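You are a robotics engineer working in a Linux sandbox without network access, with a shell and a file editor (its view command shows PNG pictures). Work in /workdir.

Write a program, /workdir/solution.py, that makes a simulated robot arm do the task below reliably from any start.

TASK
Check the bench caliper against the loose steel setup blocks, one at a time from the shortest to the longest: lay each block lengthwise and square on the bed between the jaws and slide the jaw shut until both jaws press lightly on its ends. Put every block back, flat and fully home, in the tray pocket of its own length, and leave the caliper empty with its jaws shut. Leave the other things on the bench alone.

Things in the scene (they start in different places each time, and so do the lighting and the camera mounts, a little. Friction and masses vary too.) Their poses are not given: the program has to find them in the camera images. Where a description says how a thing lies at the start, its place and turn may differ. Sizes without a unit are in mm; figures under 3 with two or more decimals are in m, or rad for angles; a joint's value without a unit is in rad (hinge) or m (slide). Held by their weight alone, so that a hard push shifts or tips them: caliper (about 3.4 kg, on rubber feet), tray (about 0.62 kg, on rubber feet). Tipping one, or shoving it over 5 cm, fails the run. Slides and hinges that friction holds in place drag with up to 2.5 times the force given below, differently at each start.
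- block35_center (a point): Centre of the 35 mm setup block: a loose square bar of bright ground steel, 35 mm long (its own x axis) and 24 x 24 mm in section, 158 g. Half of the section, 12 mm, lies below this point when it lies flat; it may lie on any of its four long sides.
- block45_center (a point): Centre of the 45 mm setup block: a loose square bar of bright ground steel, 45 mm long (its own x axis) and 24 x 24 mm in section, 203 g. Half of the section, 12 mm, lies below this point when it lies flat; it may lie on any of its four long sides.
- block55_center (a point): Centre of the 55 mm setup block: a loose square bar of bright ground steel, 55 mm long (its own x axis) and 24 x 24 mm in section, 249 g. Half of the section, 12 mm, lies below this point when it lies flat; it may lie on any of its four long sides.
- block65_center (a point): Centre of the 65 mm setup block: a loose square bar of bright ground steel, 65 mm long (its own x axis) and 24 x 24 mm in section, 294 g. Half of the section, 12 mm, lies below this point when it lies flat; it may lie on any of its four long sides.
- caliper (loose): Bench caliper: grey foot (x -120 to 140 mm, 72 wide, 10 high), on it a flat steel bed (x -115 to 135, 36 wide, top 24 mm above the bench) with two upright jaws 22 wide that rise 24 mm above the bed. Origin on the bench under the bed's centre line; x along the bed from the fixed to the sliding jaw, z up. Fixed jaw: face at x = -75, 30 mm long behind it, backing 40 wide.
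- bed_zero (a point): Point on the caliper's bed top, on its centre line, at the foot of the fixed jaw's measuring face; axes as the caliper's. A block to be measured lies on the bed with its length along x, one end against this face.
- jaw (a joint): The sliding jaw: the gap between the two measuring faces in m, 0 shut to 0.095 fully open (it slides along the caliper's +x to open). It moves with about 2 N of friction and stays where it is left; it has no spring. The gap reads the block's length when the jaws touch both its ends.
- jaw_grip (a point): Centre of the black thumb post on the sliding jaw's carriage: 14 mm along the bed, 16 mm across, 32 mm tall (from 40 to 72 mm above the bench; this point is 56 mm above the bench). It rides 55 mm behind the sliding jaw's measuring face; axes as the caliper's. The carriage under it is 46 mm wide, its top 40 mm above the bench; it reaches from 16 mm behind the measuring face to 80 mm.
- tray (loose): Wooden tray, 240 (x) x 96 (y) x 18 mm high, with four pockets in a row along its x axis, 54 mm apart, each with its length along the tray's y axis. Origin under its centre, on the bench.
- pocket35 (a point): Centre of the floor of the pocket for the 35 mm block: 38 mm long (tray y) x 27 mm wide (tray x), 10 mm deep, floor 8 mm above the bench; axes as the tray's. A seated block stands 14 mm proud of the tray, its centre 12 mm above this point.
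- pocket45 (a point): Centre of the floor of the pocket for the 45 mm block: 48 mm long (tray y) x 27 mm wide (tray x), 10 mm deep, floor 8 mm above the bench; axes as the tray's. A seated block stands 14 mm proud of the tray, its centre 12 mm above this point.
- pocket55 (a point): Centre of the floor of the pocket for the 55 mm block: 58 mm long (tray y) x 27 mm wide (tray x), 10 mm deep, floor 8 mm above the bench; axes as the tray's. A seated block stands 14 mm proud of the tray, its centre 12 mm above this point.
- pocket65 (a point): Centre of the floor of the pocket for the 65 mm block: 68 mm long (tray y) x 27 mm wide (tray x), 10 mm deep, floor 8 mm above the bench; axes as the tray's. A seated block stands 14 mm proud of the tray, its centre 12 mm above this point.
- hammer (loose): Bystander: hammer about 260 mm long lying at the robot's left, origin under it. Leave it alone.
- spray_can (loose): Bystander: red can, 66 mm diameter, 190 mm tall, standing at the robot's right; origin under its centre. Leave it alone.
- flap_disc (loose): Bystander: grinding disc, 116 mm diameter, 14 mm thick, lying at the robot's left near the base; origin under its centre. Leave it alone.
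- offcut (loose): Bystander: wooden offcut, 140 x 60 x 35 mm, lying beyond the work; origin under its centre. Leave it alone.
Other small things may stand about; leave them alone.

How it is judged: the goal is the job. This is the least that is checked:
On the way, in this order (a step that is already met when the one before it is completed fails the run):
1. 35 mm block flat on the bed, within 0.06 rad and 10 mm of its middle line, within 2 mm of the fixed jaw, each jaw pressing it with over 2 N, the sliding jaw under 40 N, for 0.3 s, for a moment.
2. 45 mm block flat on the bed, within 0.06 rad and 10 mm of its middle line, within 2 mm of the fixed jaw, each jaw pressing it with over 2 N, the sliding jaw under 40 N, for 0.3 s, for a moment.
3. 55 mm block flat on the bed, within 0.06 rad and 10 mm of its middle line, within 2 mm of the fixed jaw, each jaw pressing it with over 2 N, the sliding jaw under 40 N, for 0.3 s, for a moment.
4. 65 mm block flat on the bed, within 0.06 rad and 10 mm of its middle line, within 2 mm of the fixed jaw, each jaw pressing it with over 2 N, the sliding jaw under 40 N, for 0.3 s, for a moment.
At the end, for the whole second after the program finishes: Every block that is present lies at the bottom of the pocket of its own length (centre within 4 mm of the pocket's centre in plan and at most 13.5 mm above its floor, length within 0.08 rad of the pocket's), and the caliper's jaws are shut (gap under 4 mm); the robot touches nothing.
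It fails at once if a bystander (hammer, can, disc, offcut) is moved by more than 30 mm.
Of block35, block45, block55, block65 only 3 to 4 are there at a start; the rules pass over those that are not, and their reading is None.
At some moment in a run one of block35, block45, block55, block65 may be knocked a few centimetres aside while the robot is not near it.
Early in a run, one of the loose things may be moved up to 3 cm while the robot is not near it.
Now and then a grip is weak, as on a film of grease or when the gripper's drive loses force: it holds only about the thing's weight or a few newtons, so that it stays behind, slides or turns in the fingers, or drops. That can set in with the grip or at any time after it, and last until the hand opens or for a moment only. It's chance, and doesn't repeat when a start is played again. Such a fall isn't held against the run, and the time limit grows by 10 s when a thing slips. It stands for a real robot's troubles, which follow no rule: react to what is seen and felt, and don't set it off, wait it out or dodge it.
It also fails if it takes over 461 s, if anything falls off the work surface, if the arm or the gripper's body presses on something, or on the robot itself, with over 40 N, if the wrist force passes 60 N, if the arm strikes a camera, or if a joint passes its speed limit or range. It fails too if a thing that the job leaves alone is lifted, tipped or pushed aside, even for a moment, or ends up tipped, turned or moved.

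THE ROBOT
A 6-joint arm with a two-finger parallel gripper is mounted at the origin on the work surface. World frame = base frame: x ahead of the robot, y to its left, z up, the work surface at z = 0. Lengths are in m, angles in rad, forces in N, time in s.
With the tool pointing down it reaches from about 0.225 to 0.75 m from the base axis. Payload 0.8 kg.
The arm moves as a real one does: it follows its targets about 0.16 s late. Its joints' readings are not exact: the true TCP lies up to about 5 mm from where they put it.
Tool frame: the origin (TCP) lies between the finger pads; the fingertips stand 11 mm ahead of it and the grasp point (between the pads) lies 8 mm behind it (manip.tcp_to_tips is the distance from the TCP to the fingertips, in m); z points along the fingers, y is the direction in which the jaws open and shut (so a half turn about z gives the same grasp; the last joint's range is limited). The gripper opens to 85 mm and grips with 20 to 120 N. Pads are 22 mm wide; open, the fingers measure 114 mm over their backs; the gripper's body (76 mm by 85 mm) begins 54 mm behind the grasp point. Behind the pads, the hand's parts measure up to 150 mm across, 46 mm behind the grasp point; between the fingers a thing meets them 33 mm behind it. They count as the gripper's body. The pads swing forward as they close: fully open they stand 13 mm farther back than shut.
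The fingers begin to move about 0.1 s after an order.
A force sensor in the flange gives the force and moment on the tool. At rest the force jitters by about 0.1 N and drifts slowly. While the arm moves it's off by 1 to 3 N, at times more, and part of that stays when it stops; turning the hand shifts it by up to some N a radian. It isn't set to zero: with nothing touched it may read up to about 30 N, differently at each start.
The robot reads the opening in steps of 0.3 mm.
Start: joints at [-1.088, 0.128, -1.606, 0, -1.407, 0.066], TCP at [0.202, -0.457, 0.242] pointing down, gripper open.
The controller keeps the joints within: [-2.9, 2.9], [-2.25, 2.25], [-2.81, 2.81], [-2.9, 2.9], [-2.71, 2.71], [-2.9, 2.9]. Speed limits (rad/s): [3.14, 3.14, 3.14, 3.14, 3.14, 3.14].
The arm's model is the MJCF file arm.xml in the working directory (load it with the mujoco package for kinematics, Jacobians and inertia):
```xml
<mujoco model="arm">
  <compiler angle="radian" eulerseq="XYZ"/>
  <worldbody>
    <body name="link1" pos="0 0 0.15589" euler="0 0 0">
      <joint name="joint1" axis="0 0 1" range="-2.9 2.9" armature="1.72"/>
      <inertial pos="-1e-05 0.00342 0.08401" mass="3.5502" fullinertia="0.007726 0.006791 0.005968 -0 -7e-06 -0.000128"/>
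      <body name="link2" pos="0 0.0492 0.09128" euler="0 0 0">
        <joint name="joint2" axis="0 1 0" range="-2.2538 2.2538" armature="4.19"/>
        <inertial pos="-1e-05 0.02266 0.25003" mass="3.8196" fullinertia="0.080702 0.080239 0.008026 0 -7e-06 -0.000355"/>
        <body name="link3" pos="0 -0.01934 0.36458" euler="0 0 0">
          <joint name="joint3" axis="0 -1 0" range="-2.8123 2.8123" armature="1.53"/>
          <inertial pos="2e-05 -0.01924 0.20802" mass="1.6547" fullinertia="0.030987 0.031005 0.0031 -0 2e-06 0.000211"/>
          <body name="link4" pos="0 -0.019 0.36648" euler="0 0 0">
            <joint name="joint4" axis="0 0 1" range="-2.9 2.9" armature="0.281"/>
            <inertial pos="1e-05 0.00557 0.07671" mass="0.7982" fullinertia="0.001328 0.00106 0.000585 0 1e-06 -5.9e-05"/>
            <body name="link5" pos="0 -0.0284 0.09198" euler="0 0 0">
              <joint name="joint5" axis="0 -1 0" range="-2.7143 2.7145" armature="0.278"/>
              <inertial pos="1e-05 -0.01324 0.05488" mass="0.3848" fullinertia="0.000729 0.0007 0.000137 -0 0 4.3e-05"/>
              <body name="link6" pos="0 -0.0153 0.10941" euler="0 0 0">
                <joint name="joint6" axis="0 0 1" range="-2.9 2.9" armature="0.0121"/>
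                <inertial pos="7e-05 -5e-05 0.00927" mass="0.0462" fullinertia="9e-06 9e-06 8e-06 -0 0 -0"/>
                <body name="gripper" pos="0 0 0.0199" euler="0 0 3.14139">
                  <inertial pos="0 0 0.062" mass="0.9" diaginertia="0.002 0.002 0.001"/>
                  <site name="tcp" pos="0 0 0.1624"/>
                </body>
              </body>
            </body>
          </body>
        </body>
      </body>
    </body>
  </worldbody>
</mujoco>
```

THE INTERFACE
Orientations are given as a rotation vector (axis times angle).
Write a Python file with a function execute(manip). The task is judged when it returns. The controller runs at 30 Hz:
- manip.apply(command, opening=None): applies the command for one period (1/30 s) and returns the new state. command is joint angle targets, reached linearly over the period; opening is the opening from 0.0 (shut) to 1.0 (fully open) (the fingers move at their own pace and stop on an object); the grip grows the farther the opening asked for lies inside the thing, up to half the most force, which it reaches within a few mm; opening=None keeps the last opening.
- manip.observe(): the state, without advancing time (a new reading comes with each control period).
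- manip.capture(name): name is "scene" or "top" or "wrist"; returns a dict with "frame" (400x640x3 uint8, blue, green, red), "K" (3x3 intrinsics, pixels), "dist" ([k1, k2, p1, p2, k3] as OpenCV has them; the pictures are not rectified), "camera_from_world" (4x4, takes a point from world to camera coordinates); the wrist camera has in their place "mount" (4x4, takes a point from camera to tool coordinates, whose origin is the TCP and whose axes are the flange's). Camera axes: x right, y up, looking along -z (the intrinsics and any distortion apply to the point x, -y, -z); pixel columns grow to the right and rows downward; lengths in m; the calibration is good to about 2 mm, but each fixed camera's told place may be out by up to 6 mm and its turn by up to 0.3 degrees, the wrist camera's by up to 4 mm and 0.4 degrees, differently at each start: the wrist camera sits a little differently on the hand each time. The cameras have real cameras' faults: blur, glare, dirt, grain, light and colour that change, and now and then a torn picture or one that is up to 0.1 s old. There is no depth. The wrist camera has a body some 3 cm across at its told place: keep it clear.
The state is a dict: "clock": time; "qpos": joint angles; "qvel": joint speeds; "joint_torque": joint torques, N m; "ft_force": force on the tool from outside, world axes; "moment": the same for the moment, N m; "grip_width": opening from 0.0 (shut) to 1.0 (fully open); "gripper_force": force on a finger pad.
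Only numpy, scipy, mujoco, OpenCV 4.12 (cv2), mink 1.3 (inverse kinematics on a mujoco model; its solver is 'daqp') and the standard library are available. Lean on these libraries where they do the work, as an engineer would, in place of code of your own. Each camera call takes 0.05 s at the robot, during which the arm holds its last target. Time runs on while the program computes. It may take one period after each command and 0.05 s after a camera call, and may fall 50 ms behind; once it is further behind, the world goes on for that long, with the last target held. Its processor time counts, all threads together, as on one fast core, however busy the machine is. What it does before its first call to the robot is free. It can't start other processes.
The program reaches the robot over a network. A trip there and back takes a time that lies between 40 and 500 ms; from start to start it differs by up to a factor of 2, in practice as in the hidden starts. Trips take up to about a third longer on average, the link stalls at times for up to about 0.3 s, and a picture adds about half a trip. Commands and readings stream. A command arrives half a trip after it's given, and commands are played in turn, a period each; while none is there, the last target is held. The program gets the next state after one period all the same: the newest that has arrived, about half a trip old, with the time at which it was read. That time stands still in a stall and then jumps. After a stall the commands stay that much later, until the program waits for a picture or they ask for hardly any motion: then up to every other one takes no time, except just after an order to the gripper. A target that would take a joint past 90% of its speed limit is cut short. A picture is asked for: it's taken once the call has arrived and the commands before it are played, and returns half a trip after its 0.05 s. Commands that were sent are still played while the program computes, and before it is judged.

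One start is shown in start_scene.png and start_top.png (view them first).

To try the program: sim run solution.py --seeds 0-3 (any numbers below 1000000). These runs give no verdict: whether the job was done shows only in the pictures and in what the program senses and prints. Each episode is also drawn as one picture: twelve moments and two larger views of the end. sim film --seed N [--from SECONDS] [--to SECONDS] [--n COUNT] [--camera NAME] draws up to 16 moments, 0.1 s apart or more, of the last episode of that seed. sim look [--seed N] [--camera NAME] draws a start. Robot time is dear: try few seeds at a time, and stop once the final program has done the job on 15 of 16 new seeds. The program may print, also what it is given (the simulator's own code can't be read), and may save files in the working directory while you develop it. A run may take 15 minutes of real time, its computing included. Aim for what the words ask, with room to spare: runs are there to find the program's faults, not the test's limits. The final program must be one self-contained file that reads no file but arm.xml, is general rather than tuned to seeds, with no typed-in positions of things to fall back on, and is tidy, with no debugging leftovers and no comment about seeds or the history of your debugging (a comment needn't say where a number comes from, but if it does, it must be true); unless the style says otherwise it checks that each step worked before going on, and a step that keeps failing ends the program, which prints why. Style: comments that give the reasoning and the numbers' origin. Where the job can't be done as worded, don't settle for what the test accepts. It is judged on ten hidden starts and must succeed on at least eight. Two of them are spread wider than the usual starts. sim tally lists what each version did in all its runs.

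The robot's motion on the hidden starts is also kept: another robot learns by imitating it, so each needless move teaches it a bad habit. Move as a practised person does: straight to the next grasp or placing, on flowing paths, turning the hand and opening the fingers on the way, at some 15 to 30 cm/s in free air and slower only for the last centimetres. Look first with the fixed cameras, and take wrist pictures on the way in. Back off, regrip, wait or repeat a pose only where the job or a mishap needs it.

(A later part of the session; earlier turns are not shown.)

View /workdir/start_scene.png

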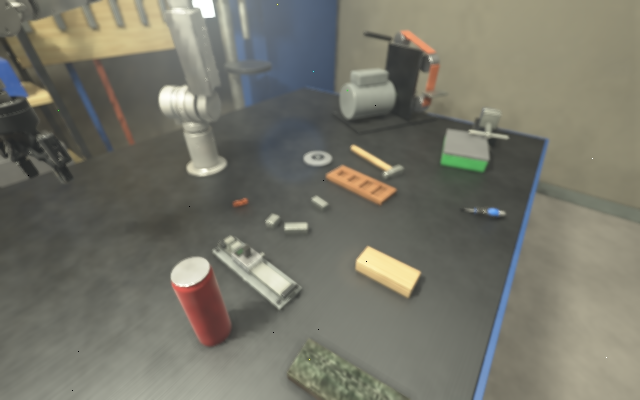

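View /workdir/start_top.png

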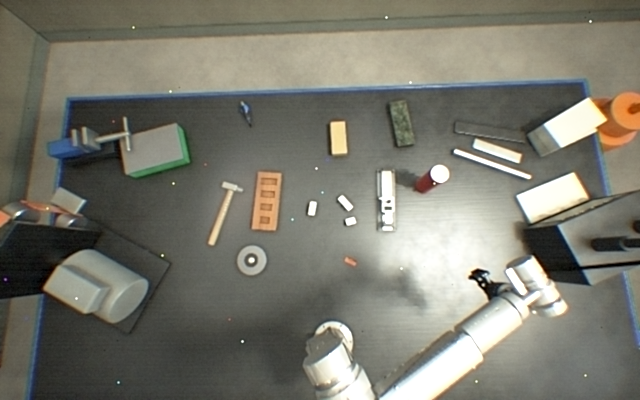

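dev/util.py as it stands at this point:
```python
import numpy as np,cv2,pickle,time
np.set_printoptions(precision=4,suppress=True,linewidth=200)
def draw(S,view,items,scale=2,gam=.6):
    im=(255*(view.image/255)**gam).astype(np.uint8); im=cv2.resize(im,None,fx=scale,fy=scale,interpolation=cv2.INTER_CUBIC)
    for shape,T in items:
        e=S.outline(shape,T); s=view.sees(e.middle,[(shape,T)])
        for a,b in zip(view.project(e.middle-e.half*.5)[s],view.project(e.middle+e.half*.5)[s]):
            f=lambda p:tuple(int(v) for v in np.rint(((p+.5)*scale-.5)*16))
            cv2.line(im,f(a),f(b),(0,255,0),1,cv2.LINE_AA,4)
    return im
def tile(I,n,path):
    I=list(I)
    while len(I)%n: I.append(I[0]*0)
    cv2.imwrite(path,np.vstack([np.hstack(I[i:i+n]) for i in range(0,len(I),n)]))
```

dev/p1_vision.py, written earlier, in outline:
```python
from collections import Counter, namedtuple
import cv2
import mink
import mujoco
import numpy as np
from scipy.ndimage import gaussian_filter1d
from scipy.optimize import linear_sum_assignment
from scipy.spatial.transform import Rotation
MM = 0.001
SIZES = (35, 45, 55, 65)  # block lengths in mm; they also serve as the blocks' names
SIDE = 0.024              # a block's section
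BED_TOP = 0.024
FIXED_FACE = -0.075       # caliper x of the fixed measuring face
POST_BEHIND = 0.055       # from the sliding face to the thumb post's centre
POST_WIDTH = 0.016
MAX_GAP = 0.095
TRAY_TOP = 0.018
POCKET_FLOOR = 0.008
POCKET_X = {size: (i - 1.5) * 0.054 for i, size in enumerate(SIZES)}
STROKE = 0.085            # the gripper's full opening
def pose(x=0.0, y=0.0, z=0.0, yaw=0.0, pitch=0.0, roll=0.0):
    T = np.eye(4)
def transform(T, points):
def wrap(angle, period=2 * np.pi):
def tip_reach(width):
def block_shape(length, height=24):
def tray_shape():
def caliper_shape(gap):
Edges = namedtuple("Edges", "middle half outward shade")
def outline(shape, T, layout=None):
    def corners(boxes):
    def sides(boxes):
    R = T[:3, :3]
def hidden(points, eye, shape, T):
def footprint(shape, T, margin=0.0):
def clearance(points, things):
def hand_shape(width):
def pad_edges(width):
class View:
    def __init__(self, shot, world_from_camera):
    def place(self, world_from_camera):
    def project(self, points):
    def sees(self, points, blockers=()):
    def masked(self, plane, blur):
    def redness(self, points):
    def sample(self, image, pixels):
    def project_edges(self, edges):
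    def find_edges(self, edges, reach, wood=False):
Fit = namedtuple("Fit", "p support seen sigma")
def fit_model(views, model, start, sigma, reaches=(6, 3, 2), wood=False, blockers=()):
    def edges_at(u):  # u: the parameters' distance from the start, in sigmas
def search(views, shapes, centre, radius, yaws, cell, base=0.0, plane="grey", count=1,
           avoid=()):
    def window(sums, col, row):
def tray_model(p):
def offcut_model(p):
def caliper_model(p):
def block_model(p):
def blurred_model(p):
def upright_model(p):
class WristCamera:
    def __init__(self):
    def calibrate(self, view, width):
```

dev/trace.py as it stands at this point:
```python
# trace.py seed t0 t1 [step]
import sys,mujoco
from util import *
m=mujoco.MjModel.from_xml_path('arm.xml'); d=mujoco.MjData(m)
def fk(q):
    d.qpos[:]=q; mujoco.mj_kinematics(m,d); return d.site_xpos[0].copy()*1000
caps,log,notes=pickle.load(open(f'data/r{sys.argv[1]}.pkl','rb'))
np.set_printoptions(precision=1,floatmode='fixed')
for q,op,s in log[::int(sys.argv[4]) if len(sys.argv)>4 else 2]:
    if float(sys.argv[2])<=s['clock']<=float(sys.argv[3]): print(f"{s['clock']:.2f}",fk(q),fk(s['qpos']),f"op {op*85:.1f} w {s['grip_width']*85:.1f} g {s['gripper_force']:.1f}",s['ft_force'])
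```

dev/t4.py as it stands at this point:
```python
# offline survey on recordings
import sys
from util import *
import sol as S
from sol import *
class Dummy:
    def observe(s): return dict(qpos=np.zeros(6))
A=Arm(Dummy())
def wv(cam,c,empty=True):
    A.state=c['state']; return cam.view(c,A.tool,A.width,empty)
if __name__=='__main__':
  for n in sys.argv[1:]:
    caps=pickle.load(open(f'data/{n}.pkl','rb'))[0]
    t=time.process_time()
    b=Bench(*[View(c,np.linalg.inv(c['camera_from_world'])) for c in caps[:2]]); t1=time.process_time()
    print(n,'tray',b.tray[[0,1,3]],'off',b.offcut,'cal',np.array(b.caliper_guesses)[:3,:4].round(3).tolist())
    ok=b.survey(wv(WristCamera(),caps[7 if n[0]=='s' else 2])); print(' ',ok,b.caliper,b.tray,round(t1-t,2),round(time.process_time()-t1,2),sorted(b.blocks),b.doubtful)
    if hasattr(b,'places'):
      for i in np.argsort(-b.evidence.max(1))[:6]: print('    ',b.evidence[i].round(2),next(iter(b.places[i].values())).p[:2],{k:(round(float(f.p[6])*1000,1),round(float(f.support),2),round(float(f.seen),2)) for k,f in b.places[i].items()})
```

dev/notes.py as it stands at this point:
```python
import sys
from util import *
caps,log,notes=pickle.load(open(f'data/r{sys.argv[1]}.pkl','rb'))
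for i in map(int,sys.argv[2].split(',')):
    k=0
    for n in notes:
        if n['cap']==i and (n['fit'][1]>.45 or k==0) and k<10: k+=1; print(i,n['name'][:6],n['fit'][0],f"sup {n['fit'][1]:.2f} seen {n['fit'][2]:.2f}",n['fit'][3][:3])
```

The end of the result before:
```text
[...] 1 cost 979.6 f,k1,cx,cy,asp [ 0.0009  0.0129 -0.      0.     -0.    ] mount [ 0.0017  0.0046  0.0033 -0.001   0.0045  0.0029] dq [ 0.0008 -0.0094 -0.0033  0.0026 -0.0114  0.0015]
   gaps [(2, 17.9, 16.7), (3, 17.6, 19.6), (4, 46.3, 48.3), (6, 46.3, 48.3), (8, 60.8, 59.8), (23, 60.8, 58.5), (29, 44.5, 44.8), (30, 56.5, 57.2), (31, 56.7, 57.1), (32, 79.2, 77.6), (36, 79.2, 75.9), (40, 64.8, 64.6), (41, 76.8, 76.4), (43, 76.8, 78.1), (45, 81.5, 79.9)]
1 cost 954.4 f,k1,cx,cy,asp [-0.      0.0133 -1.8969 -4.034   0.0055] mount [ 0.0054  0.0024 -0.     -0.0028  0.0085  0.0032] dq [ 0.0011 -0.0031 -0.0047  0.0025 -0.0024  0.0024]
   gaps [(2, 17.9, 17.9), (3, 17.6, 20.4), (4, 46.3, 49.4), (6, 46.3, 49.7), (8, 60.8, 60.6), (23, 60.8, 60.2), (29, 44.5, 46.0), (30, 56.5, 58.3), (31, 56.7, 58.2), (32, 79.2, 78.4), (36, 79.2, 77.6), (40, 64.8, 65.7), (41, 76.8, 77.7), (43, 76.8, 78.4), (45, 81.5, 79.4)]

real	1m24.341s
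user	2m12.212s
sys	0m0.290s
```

```bash
cd /workdir; cat > dev/zoom.py <<'E'
# zoom.py seed cap:model[,..]  best fit of the model, zoomed
import sys
from util import *
import p1_vision as S
ims=[]
for a in sys.argv[1].split(','):
    s,i,m=a.split(':'); i=int(i)
    caps,log,notes=pickle.load(open(f'data/r{s}.pkl','rb'))
    n=max((n for n in notes if n['cap']==i and n['name'].startswith(m)),key=lambda n:n['fit'][1])
    v=S.View(caps[i],np.eye(4)); v.image=caps[i]['frame'].astype(np.float32); v.P,v.eye,v.blockers=n['P'],n['eye'],n['blockers'][:1]
    px=v.project(S.outline(*n['item']).middle); px=px[v.sees(S.outline(*n['item']).middle)]; lo,hi=px.min(0),px.max(0); sc=min(800/(hi[1]-lo[1]+50),480/(hi[0]-lo[0]+30))
    im=cv2.copyMakeBorder(draw(S,v,[n['item']],sc),800,800,800,800,0); c=((lo+hi)/2*sc).astype(int)+800
    im=im[c[1]-400:c[1]+400,c[0]-240:c[0]+240].copy(); cv2.putText(im,a+f" {n['fit'][1]:.2f}",(5,25),0,.8,(0,255,255),2); ims.append(im)
tile(ims,4,'m.png')
E
python dev/zoom.py 1:8:c,1:32:c,1:6:c,1:4:c,1:19:b,1:47:b,1:17:h,1:46:h
```

View /workdir/m.png

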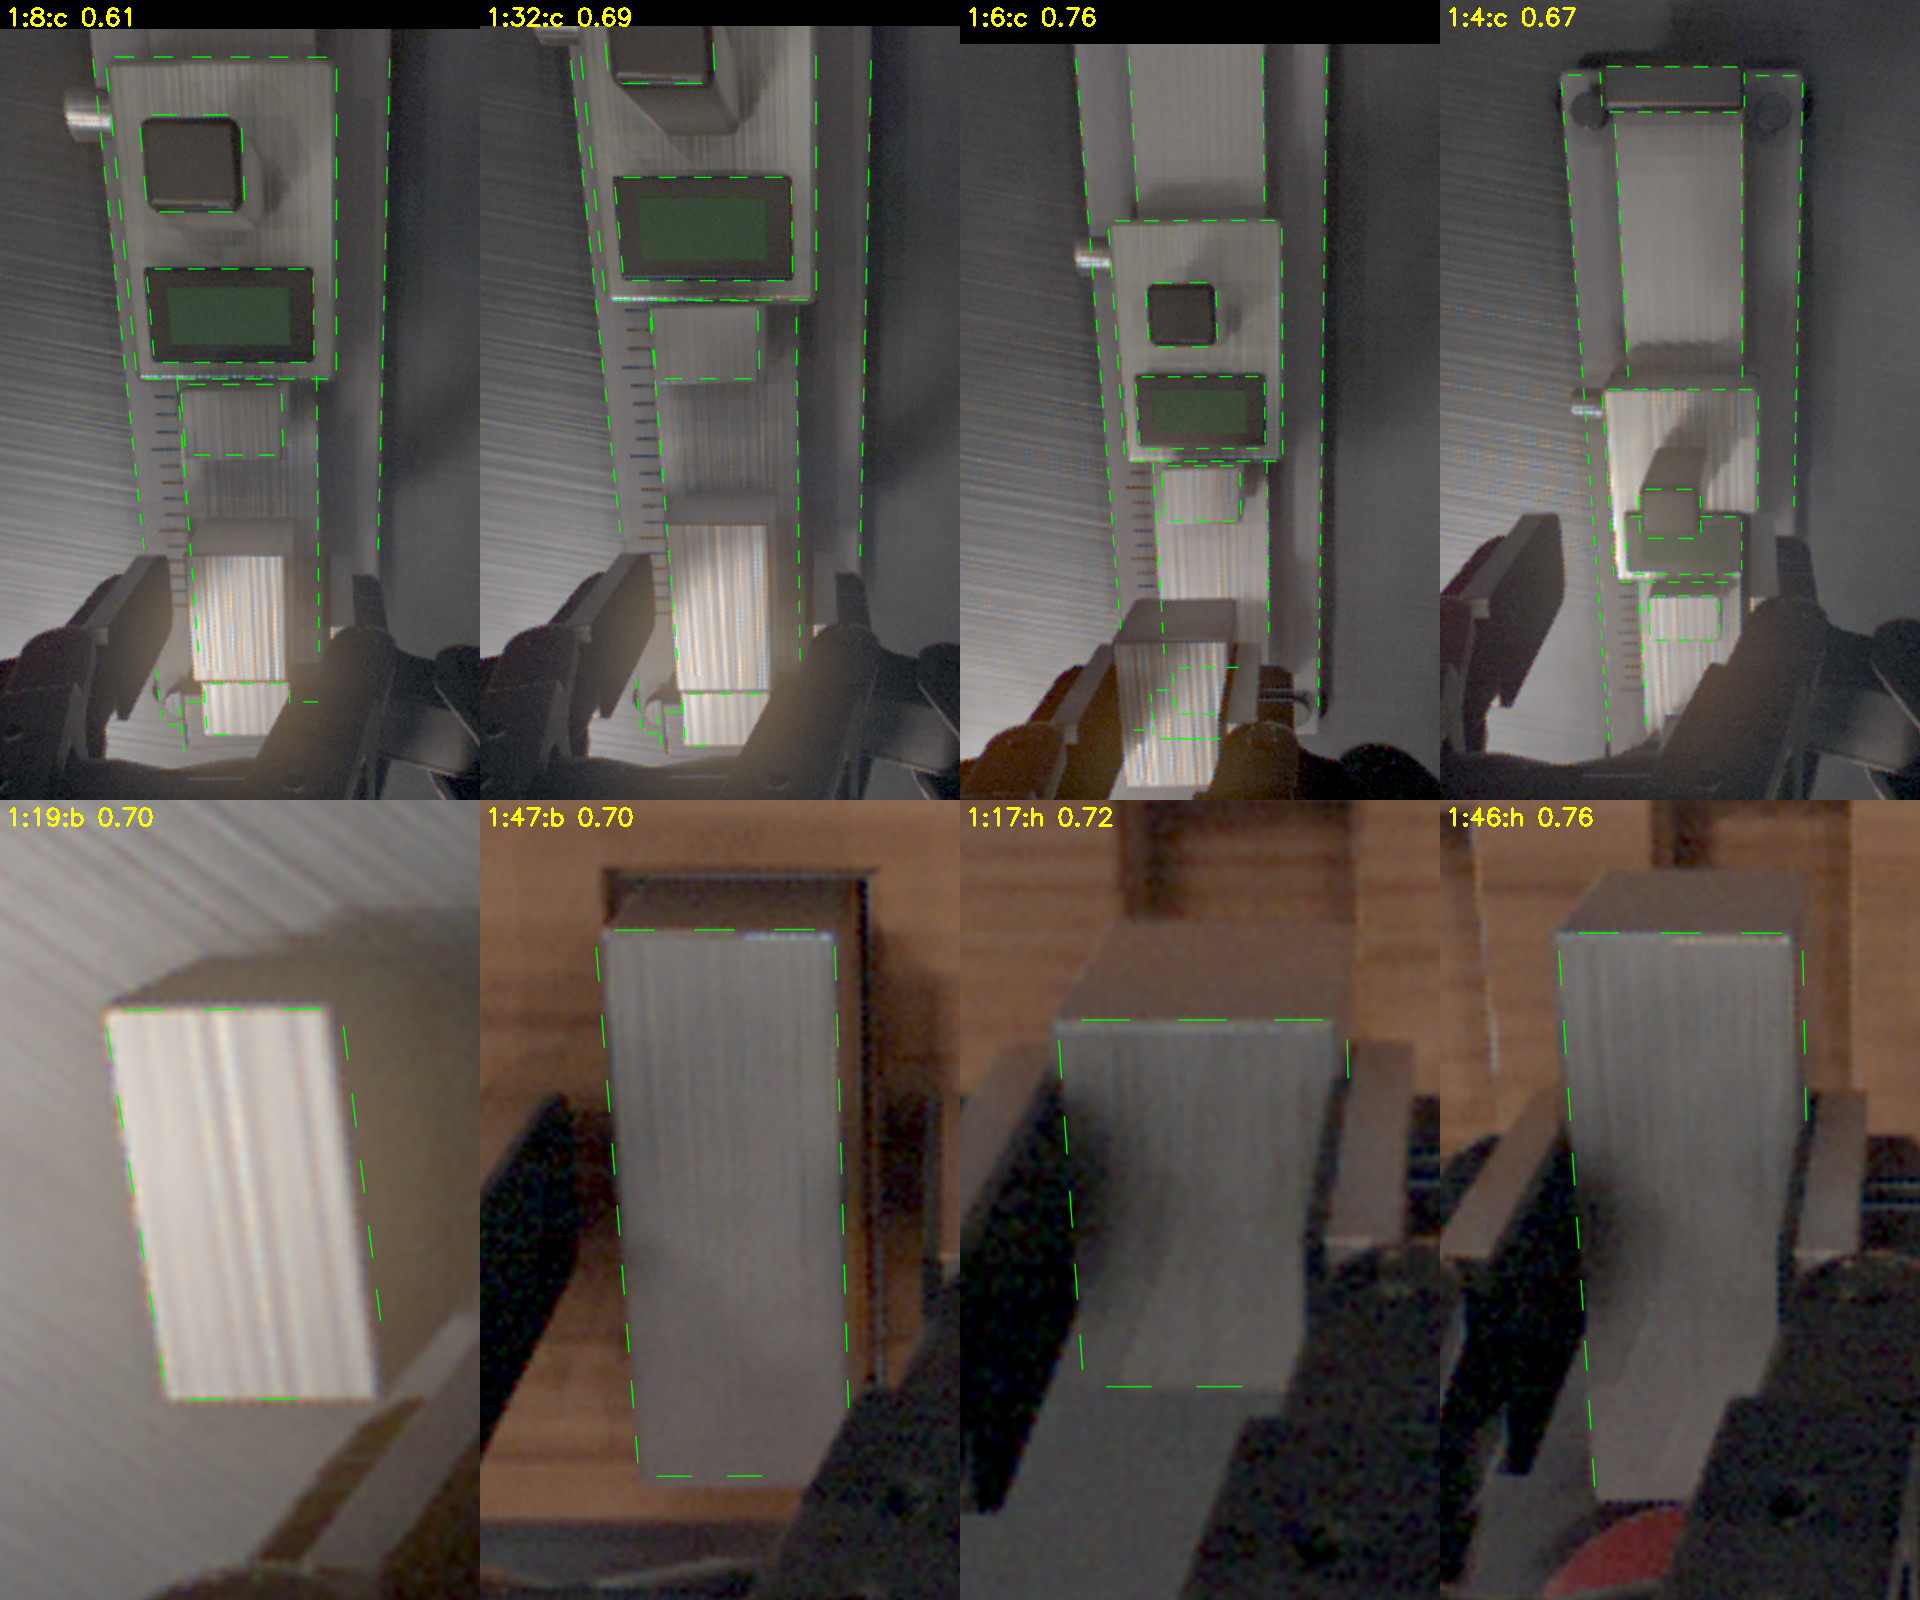

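```bash
cd /workdir; python dev/trace.py 1 116.3 119.2 3; echo;  python dev/trace.py 1 144.2 146 2; echo; python dev/trace.py 1 170 173 3
cat > dev/calib.py <<'E'
import sys
from t4 import *
from scipy.optimize import least_squares
obs=[]
for seed in sys.argv[1:]:
    caps,log,notes=pickle.load(open(f'data/r{seed}.pkl','rb')); best={}
    for n in notes:
        if n['name']=='caliper_model' and n['fit'][1]>.55 and (n['cap'] not in best or n['fit'][1]>best[n['cap']]['fit'][1]): best[n['cap']]=n
    for i,n in best.items():
        v=View(caps[i],np.eye(4)); v.P,v.eye,v.blockers=n['P'],n['eye'],n['blockers']; obs.append([v,n['fit'][0]])
for s in (10,11,12):
    caps=pickle.load(open(f'data/sv_{s}.pkl','rb'))[0]; b=Bench(*[View(c,np.linalg.inv(c['camera_from_world'])) for c in caps[:2]]); cam=WristCamera(); b.survey(wv(cam,caps[7]))
    for c in caps[4:]:
        v=wv(cam,c,False); f=fit_model([v],caliper_model,b.caliper,[.004]*3+[.01]*3+[.001],(8,4,2))
        if f.support>.6 and f.seen>.3: obs.append([v,f.p])
D=np.zeros((9,7)); base=S.caliper_shape
S.caliper_shape=lambda g:[tuple(r) for r in np.array(base(g))+D]
for it in range(6):
    rows=[]
    for o in obs:
        v=o[0]; f=fit_model([v],S.caliper_model,[*o[1][:4],0,0,o[1][6]],[.003]*3+[.02,.007,.007,.003]); o[1]=f.p
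        sh,T=S.caliper_model(f.p); e=outline(sh,T); seen=v.sees(e.middle,[(sh,T)])
        fd,nr,w,bl=v.find_edges(Edges(*(x[seen] for x in e)),3); r=((fd-v.project(e.middle[seen]))*nr).sum(1)
        def d(e2): return ((v.project(e2.middle[seen])-v.project(e.middle[seen]))*nr).sum(1)
        Js=[]
        for b in range(9):
            for k in (0,1,2,5):
                s2=np.array(sh); s2[b,k]+=1; s2[b,3]-=(k==2); Js.append(d(outline(s2.tolist(),T,sh)))
        sg=np.array([.003]*3+[.02,.007,.007,.003])
        Jp=np.array([d(outline(*S.caliper_model(f.p+.01*sg*u),sh))/.01 for u in np.eye(7)]).T
        W=np.sqrt(w/(1+r**2)**2)/.5; rows.append((np.array(Js).T*W[:,None],Jp*W[:,None],r*W,f.support))
    pr=np.full((9,4),.15); pr[:,3]=.01; pr[[3,4,7]]=2; pr[2,0]=pr[5,1]=1; pr=pr.ravel()
    H=np.diag(1/pr**2); g=-D[:,[0,1,2,5]].ravel()/pr**2
    for Js,Jp,r,_ in rows:
        M=np.eye(len(r))-Jp@np.linalg.solve(Jp.T@Jp+np.eye(7),Jp.T); H+=Js.T@M@Js*.2; g+=Js.T@M@r*.2
    x=np.linalg.solve(H,g).reshape(9,4); D[:,[0,1,2,5]]+=x; D[:,3]=-D[:,2]; print(np.mean([r[3] for r in rows]))
print((np.array(base(.075))+D).round(1)); print(np.array([o[1] for o in obs])[:20])
E
python dev/calib.py 1 0
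```

```text
116.34 [667.4 195.7  61.2] [678.4 197.3  62.2] op 12.0 w 14.6 g 61.3 [ 2.1 -8.7  1.5]
116.41 [666.6 195.5  61.2] [678.3 197.3  62.2] op 12.0 w 14.6 g 61.2 [ 4.5 -8.0  0.1]
116.52 [665.9 195.4  61.2] [676.2 196.9  62.3] op 12.0 w 14.3 g 61.0 [ 8.6 -6.2 -1.1]
116.64 [665.1 195.3  61.2] [670.8 195.9  62.3] op 12.0 w 14.6 g 61.0 [ 7.7 -6.8 -0.9]
116.74 [664.7 195.2  61.2] [669.2 195.6  62.3] op 12.0 w 14.6 g 61.1 [ 8.3 -6.7  1.1]
116.84 [664.6 195.2  61.2] [668.2 195.5  62.3] op 12.0 w 14.6 g 61.2 [ 8.0 -6.6  1.3]
116.94 [664.6 195.2  61.2] [667.4 195.3  62.3] op 12.0 w 14.6 g 61.2 [ 8.0 -6.7  1.2]
117.03 [664.6 195.2  61.2] [666.7 195.2  62.3] op 12.0 w 14.6 g 61.2 [ 8.6 -6.3  1.5]
117.15 [664.6 195.2  61.2] [666.2 195.1  62.3] op 12.0 w 14.6 g 61.1 [ 8.8 -6.5  0.6]
117.25 [664.6 195.2  61.2] [666.2 195.1  62.3] op 12.0 w 14.6 g 61.2 [10.0 -6.0 -0.1]
117.35 [664.2 195.1  61.2] [666.2 195.1  62.3] op 12.0 w 14.6 g 61.2 [10.0 -6.0  0.1]
117.43 [663.4 194.9  61.1] [666.2 195.1  62.3] op 12.0 w 14.6 g 61.2 [ 9.9 -5.8  0.1]
117.53 [663.3 194.9  61.1] [666.2 195.1  62.3] op 12.0 w 14.6 g 61.2 [10.1 -6.1  0.1]
117.62 [663.3 194.9  61.1] [666.2 195.1  62.3] op 12.0 w 14.6 g 61.2 [10.2 -5.7  0.1]
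117.74 [663.3 194.9  61.1] [666.2 195.1  62.3] op 12.0 w 14.6 g 61.0 [11.7 -5.4 -1.0]
117.82 [663.3 194.9  61.1] [666.2 195.1  62.3] op 12.0 w 14.6 g 60.9 [13.5 -5.4 -1.9]
117.95 [663.3 194.9  61.1] [666.2 195.1  62.3] op 12.0 w 14.3 g 60.8 [14.4 -5.3 -2.6]
118.04 [663.3 194.9  61.1] [666.2 195.1  62.3] op 12.0 w 14.3 g 60.8 [14.9 -5.2 -2.6]
118.11 [662.9 194.8  61.1] [666.2 195.1  62.3] op 12.0 w 14.3 g 60.8 [14.7 -5.3 -2.7]
118.22 [662.8 194.8  61.1] [666.2 195.1  62.3] op 12.0 w 14.3 g 60.8 [14.7 -5.3 -2.9]
118.35 [662.8 194.8  61.1] [666.2 195.1  62.3] op 12.0 w 14.3 g 60.8 [14.7 -5.4 -2.6]
118.41 [662.8 194.8  61.1] [666.2 195.1  62.3] op 12.0 w 14.3 g 60.8 [14.6 -5.1 -2.6]
118.55 [662.8 194.8  61.1] [666.2 195.1  62.3] op 12.0 w 14.3 g 60.7 [16.1 -4.7 -3.6]
118.65 [662.8 194.8  61.1] [666.2 195.1  62.3] op 12.0 w 14.3 g 60.7 [16.3 -4.8 -4.0]
118.75 [662.8 194.8  61.1] [666.2 195.1  62.3] op 12.0 w 14.3 g 60.7 [16.3 -4.7 -4.0]
118.85 [662.8 194.8  61.1] [666.2 195.1  62.3] op 12.0 w 14.3 g 60.7 [16.6 -4.7 -3.8]
118.94 [663.8 195.0  61.1] [666.2 195.1  62.3] op 12.0 w 14.3 g 60.7 [16.4 -4.8 -3.8]
119.05 [669.0 196.0  61.2] [666.2 195.1  62.3] op 12.0 w 14.3 g 60.7 [16.5 -4.6 -4.1]
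119.15 [676.8 197.4  61.3] [666.2 195.1  62.3] op 12.0 w 14.3 g 60.7 [16.4 -4.8 -3.9]

144.20 [688.1 200.2  62.2] [698.6 201.1  63.2] op 12.0 w 14.3 g 61.3 [ -0.3 -10.2   0.4]
144.28 [686.3 199.9  62.2] [698.6 201.1  63.2] op 12.0 w 14.3 g 61.3 [ -0.7 -10.6   0.4]
144.32 [685.8 199.8  62.2] [698.6 201.1  63.2] op 12.0 w 14.3 g 61.3 [ -0.4 -10.3   0.2]
144.37 [685.3 199.7  62.2] [698.6 201.1  63.2] op 12.0 w 14.3 g 61.3 [ -0.6 -10.5   0.2]
144.45 [684.8 199.6  62.2] [698.6 201.1  63.2] op 12.0 w 14.3 g 61.4 [ 4.0 -8.9  0.1]
144.53 [684.4 199.5  62.2] [697.5 200.9  63.2] op 12.0 w 14.3 g 61.1 [ 8.8 -7.8 -2.3]
144.57 [683.9 199.4  62.2] [695.1 200.4  63.3] op 12.0 w 14.3 g 61.1 [ 8.4 -7.6 -1.9]
144.64 [683.4 199.3  62.2] [691.5 199.8  63.3] op 12.0 w 14.3 g 61.0 [ 9.9 -7.1 -2.9]
144.73 [682.9 199.2  62.2] [688.9 199.4  63.3] op 12.0 w 14.3 g 61.0 [ 8.2 -7.1 -2.1]
144.81 [682.7 199.2  62.2] [687.9 199.2  63.3] op 12.0 w 14.3 g 61.0 [ 8.1 -7.4 -2.0]
144.87 [682.7 199.2  62.2] [687.6 199.1  63.3] op 12.0 w 14.3 g 61.0 [10.8 -7.5 -3.7]
144.93 [682.7 199.2  62.2] [687.6 199.1  63.3] op 12.0 w 14.3 g 60.8 [11.8 -7.1 -3.4]
145.00 [682.7 199.2  62.2] [687.6 199.1  63.3] op 12.0 w 14.3 g 60.7 [13.9 -6.7 -4.8]
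145.07 [682.7 199.2  62.2] [687.6 199.1  63.3] op 12.0 w 14.3 g 60.6 [15.2 -6.3 -5.3]
145.14 [682.8 199.2  62.2] [687.6 199.1  63.4] op 12.0 w 14.3 g 60.5 [16.7 -6.1 -6.4]
145.20 [683.3 199.3  62.2] [687.5 199.1  63.4] op 12.0 w 14.3 g 60.4 [16.8 -5.5 -6.3]
145.26 [684.2 199.5  62.2] [687.3 199.1  63.3] op 12.0 w 14.3 g 60.5 [16.5 -6.1 -6.4]
145.33 [684.4 199.5  62.2] [687.1 199.1  63.3] op 12.0 w 14.3 g 60.5 [16.6 -5.9 -6.0]
145.40 [684.4 199.5  62.2] [687.1 199.1  63.3] op 12.0 w 14.3 g 60.5 [16.9 -5.8 -6.1]
145.47 [684.4 199.5  62.2] [687.0 199.1  63.3] op 12.0 w 14.3 g 60.5 [16.6 -5.9 -5.9]
145.53 [684.4 199.5  62.2] [687.0 199.1  63.3] op 12.0 w 14.3 g 60.5 [16.5 -5.5 -5.8]
145.58 [684.4 199.5  62.2] [687.0 199.1  63.3] op 12.0 w 14.3 g 60.5 [15.3 -6.0 -6.3]
145.66 [684.4 199.5  62.2] [687.1 199.1  63.3] op 12.0 w 14.3 g 60.5 [14.2 -6.8 -5.7]
145.73 [684.4 199.5  62.2] [687.1 199.1  63.3] op 40.0 w 14.3 g 60.7 [13.0 -7.0 -4.6]
145.80 [684.4 199.5  62.2] [687.1 199.1  63.3] op 40.0 w 14.3 g 60.7 [12.3 -7.3 -4.3]
145.88 [684.4 199.5  62.2] [687.1 199.1  63.3] op 40.0 w 14.3 g 60.7 [12.4 -7.2 -4.5]
145.93 [684.4 199.5  62.2] [687.1 199.1  63.3] op 40.0 w 14.3 g 60.7 [12.7 -7.1 -4.6]
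146.00 [684.4 199.5  62.2] [687.1 199.1  63.3] op 40.0 w 14.3 g 60.7 [12.3 -7.4 -4.2]

170.01 [685.8 200.0  62.1] [691.5 200.0  63.0] op 12.0 w 14.3 g 61.0 [ 8.7 -8.5 -2.9]
170.13 [685.8 200.0  62.1] [690.3 199.8  63.0] op 12.0 w 14.3 g 61.1 [ 8.4 -7.9 -2.7]
170.24 [685.8 200.0  62.1] [689.5 199.7  63.0] op 12.0 w 14.3 g 61.1 [ 8.8 -7.9 -2.4]
170.33 [685.8 200.0  62.1] [688.8 199.6  63.0] op 12.0 w 14.3 g 61.1 [ 8.4 -7.6 -2.3]
170.44 [685.8 200.0  62.1] [688.2 199.4  63.0] op 12.0 w 14.3 g 61.1 [ 8.8 -7.9 -2.5]
170.53 [685.8 200.0  62.1] [687.9 199.4  63.0] op 12.0 w 14.3 g 61.1 [ 8.3 -7.7 -2.6]
170.63 [685.5 199.9  62.1] [687.8 199.4  63.0] op 12.0 w 14.3 g 61.1 [ 8.1 -7.5 -2.4]
170.74 [684.3 199.7  62.1] [687.8 199.4  63.0] op 12.0 w 14.3 g 61.1 [ 8.5 -7.5 -2.3]
170.83 [684.1 199.6  62.1] [687.8 199.4  63.0] op 12.0 w 14.3 g 61.1 [ 8.3 -7.6 -2.3]
170.93 [684.1 199.6  62.1] [687.8 199.4  63.0] op 12.0 w 14.3 g 61.1 [ 8.5 -7.7 -2.3]
171.03 [684.1 199.6  62.1] [687.7 199.3  63.0] op 12.0 w 14.3 g 61.1 [ 8.7 -7.5 -2.4]
171.14 [684.1 199.6  62.1] [687.2 199.3  63.1] op 12.0 w 14.3 g 61.0 [10.0 -7.7 -3.2]
171.22 [684.1 199.6  62.1] [687.2 199.3  63.1] op 12.0 w 14.3 g 60.9 [11.7 -7.0 -4.2]
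171.33 [684.0 199.6  62.1] [687.2 199.3  63.1] op 12.0 w 14.3 g 60.8 [12.2 -7.0 -4.4]
171.44 [683.4 199.5  62.1] [687.2 199.3  63.1] op 12.0 w 14.3 g 60.8 [12.4 -6.7 -4.2]
171.53 [683.0 199.4  62.1] [687.2 199.3  63.1] op 12.0 w 14.3 g 60.8 [12.3 -6.9 -4.2]
171.64 [683.0 199.4  62.1] [687.2 199.3  63.1] op 12.0 w 14.3 g 60.8 [12.5 -7.0 -3.9]
171.74 [683.0 199.4  62.1] [687.2 199.3  63.1] op 12.0 w 14.3 g 60.8 [13.0 -6.5 -4.5]
171.83 [683.0 199.4  62.1] [687.2 199.2  63.1] op 12.0 w 14.3 g 60.7 [14.2 -6.0 -5.2]
171.92 [683.0 199.4  62.1] [687.2 199.2  63.1] op 12.0 w 14.3 g 60.6 [15.5 -6.0 -5.9]
172.04 [683.4 199.5  62.1] [687.2 199.2  63.1] op 12.0 w 14.3 g 60.6 [16.2 -6.1 -6.5]
172.14 [684.0 199.6  62.1] [687.2 199.2  63.1] op 12.0 w 14.3 g 60.6 [16.1 -5.9 -6.3]
172.23 [684.0 199.6  62.1] [687.2 199.2  63.1] op 12.0 w 14.3 g 60.6 [16.1 -5.8 -6.3]
172.33 [684.0 199.6  62.1] [687.2 199.2  63.1] op 12.0 w 14.3 g 60.6 [16.2 -5.9 -6.4]
172.43 [684.0 199.6  62.1] [687.2 199.2  63.1] op 12.0 w 14.3 g 60.6 [16.3 -5.7 -6.5]
172.53 [684.0 199.6  62.1] [687.2 199.2  63.1] op 12.0 w 14.3 g 60.5 [14.3 -6.0 -6.7]
172.63 [684.1 199.6  62.1] [687.2 199.2  63.1] op 12.0 w 14.3 g 60.5 [14.0 -6.3 -6.3]
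172.74 [688.1 200.4  62.1] [687.2 199.3  63.1] op 12.0 w 14.3 g 60.5 [13.8 -6.4 -6.4]
172.82 [695.9 201.9  62.1] [687.2 199.2  63.1] op 12.0 w 14.3 g 60.5 [13.6 -6.6 -6.3]
172.94 [700.3 202.7  62.1] [687.2 199.2  63.1] op 12.0 w 14.3 g 60.5 [13.6 -6.6 -6.3]
0.7546914005706958
0.8057983373702364
0.826927775999603
0.833306893127496
0.8346655101313852
0.835941140311604
[[-120.   140.   -36.2   36.2    0.    10.     1. ]
 [-115.   135.   -18.3   18.3   10.    24.     1. ]
 [ -91.   -75.   -11.1   11.1   24.    48.     1. ]
 [-104.8  -85.2  -19.4   19.4   24.    39.3   -1. ]
 [ 126.2  137.4  -19.3   19.3   24.    34.8   -1. ]
 [  -0.2   15.1  -10.9   10.9   24.    48.     1. ]
 [  16.3   79.7  -22.4   22.4   14.    40.     1. ]
 [  20.5   41.1  -18.6   18.6   40.    41.6   -1. ]
 [  48.1   62.1   -8.     8.    40.    72.    -1. ]]
[[ 0.6458  0.1909 -0.0015  0.1859 -0.0016 -0.0043  0.0183]
 [ 0.6464  0.1917 -0.0053  0.185  -0.0077 -0.0022  0.0148]
 [ 0.6454  0.1912 -0.0051  0.1836 -0.0107  0.0007  0.045 ]
 [ 0.6462  0.1922 -0.004   0.1851 -0.0067 -0.001   0.0465]
 [ 0.6423  0.1916 -0.0032  0.1836 -0.0029 -0.0031  0.06  ]
 [ 0.6416  0.1914 -0.0046  0.1857 -0.0051 -0.0019  0.061 ]
 [ 0.6438  0.1914 -0.0057  0.1851 -0.0106 -0.0008  0.043 ]
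 [ 0.6436  0.1912 -0.0057  0.1853 -0.0086 -0.0045  0.0554]
 [ 0.6437  0.1912 -0.0058  0.1852 -0.0081 -0.0044  0.0552]
 [ 0.6405  0.1916 -0.0039  0.1842 -0.0091 -0.0075  0.0798]
 [ 0.6406  0.1915 -0.0051  0.1857 -0.0066 -0.0024  0.0798]
 [ 0.6429  0.191  -0.006   0.1884 -0.0074 -0.0053  0.0633]
 [ 0.6433  0.1911 -0.0056  0.1857 -0.0103 -0.0028  0.0749]
 [ 0.6436  0.1921 -0.0044  0.1859 -0.0044 -0.0012  0.0772]
 [ 0.6394  0.1916 -0.0041  0.1881 -0.0046 -0.0032  0.0816]
 [ 0.5685 -0.2242 -0.0043 -0.1877 -0.0067  0.0096  0.0634]
 [ 0.566  -0.2251 -0.0078 -0.1875 -0.0007  0.0015  0.0614]
 [ 0.5714 -0.3141 -0.0014 -0.1363  0.0016  0.0105  0.063 ]
 [ 0.5702 -0.3142 -0.0023 -0.1355 -0.0027  0.01    0.0644]
 [ 0.573  -0.3106  0.0027 -0.1383 -0.004   0.0073  0.0628]]
```

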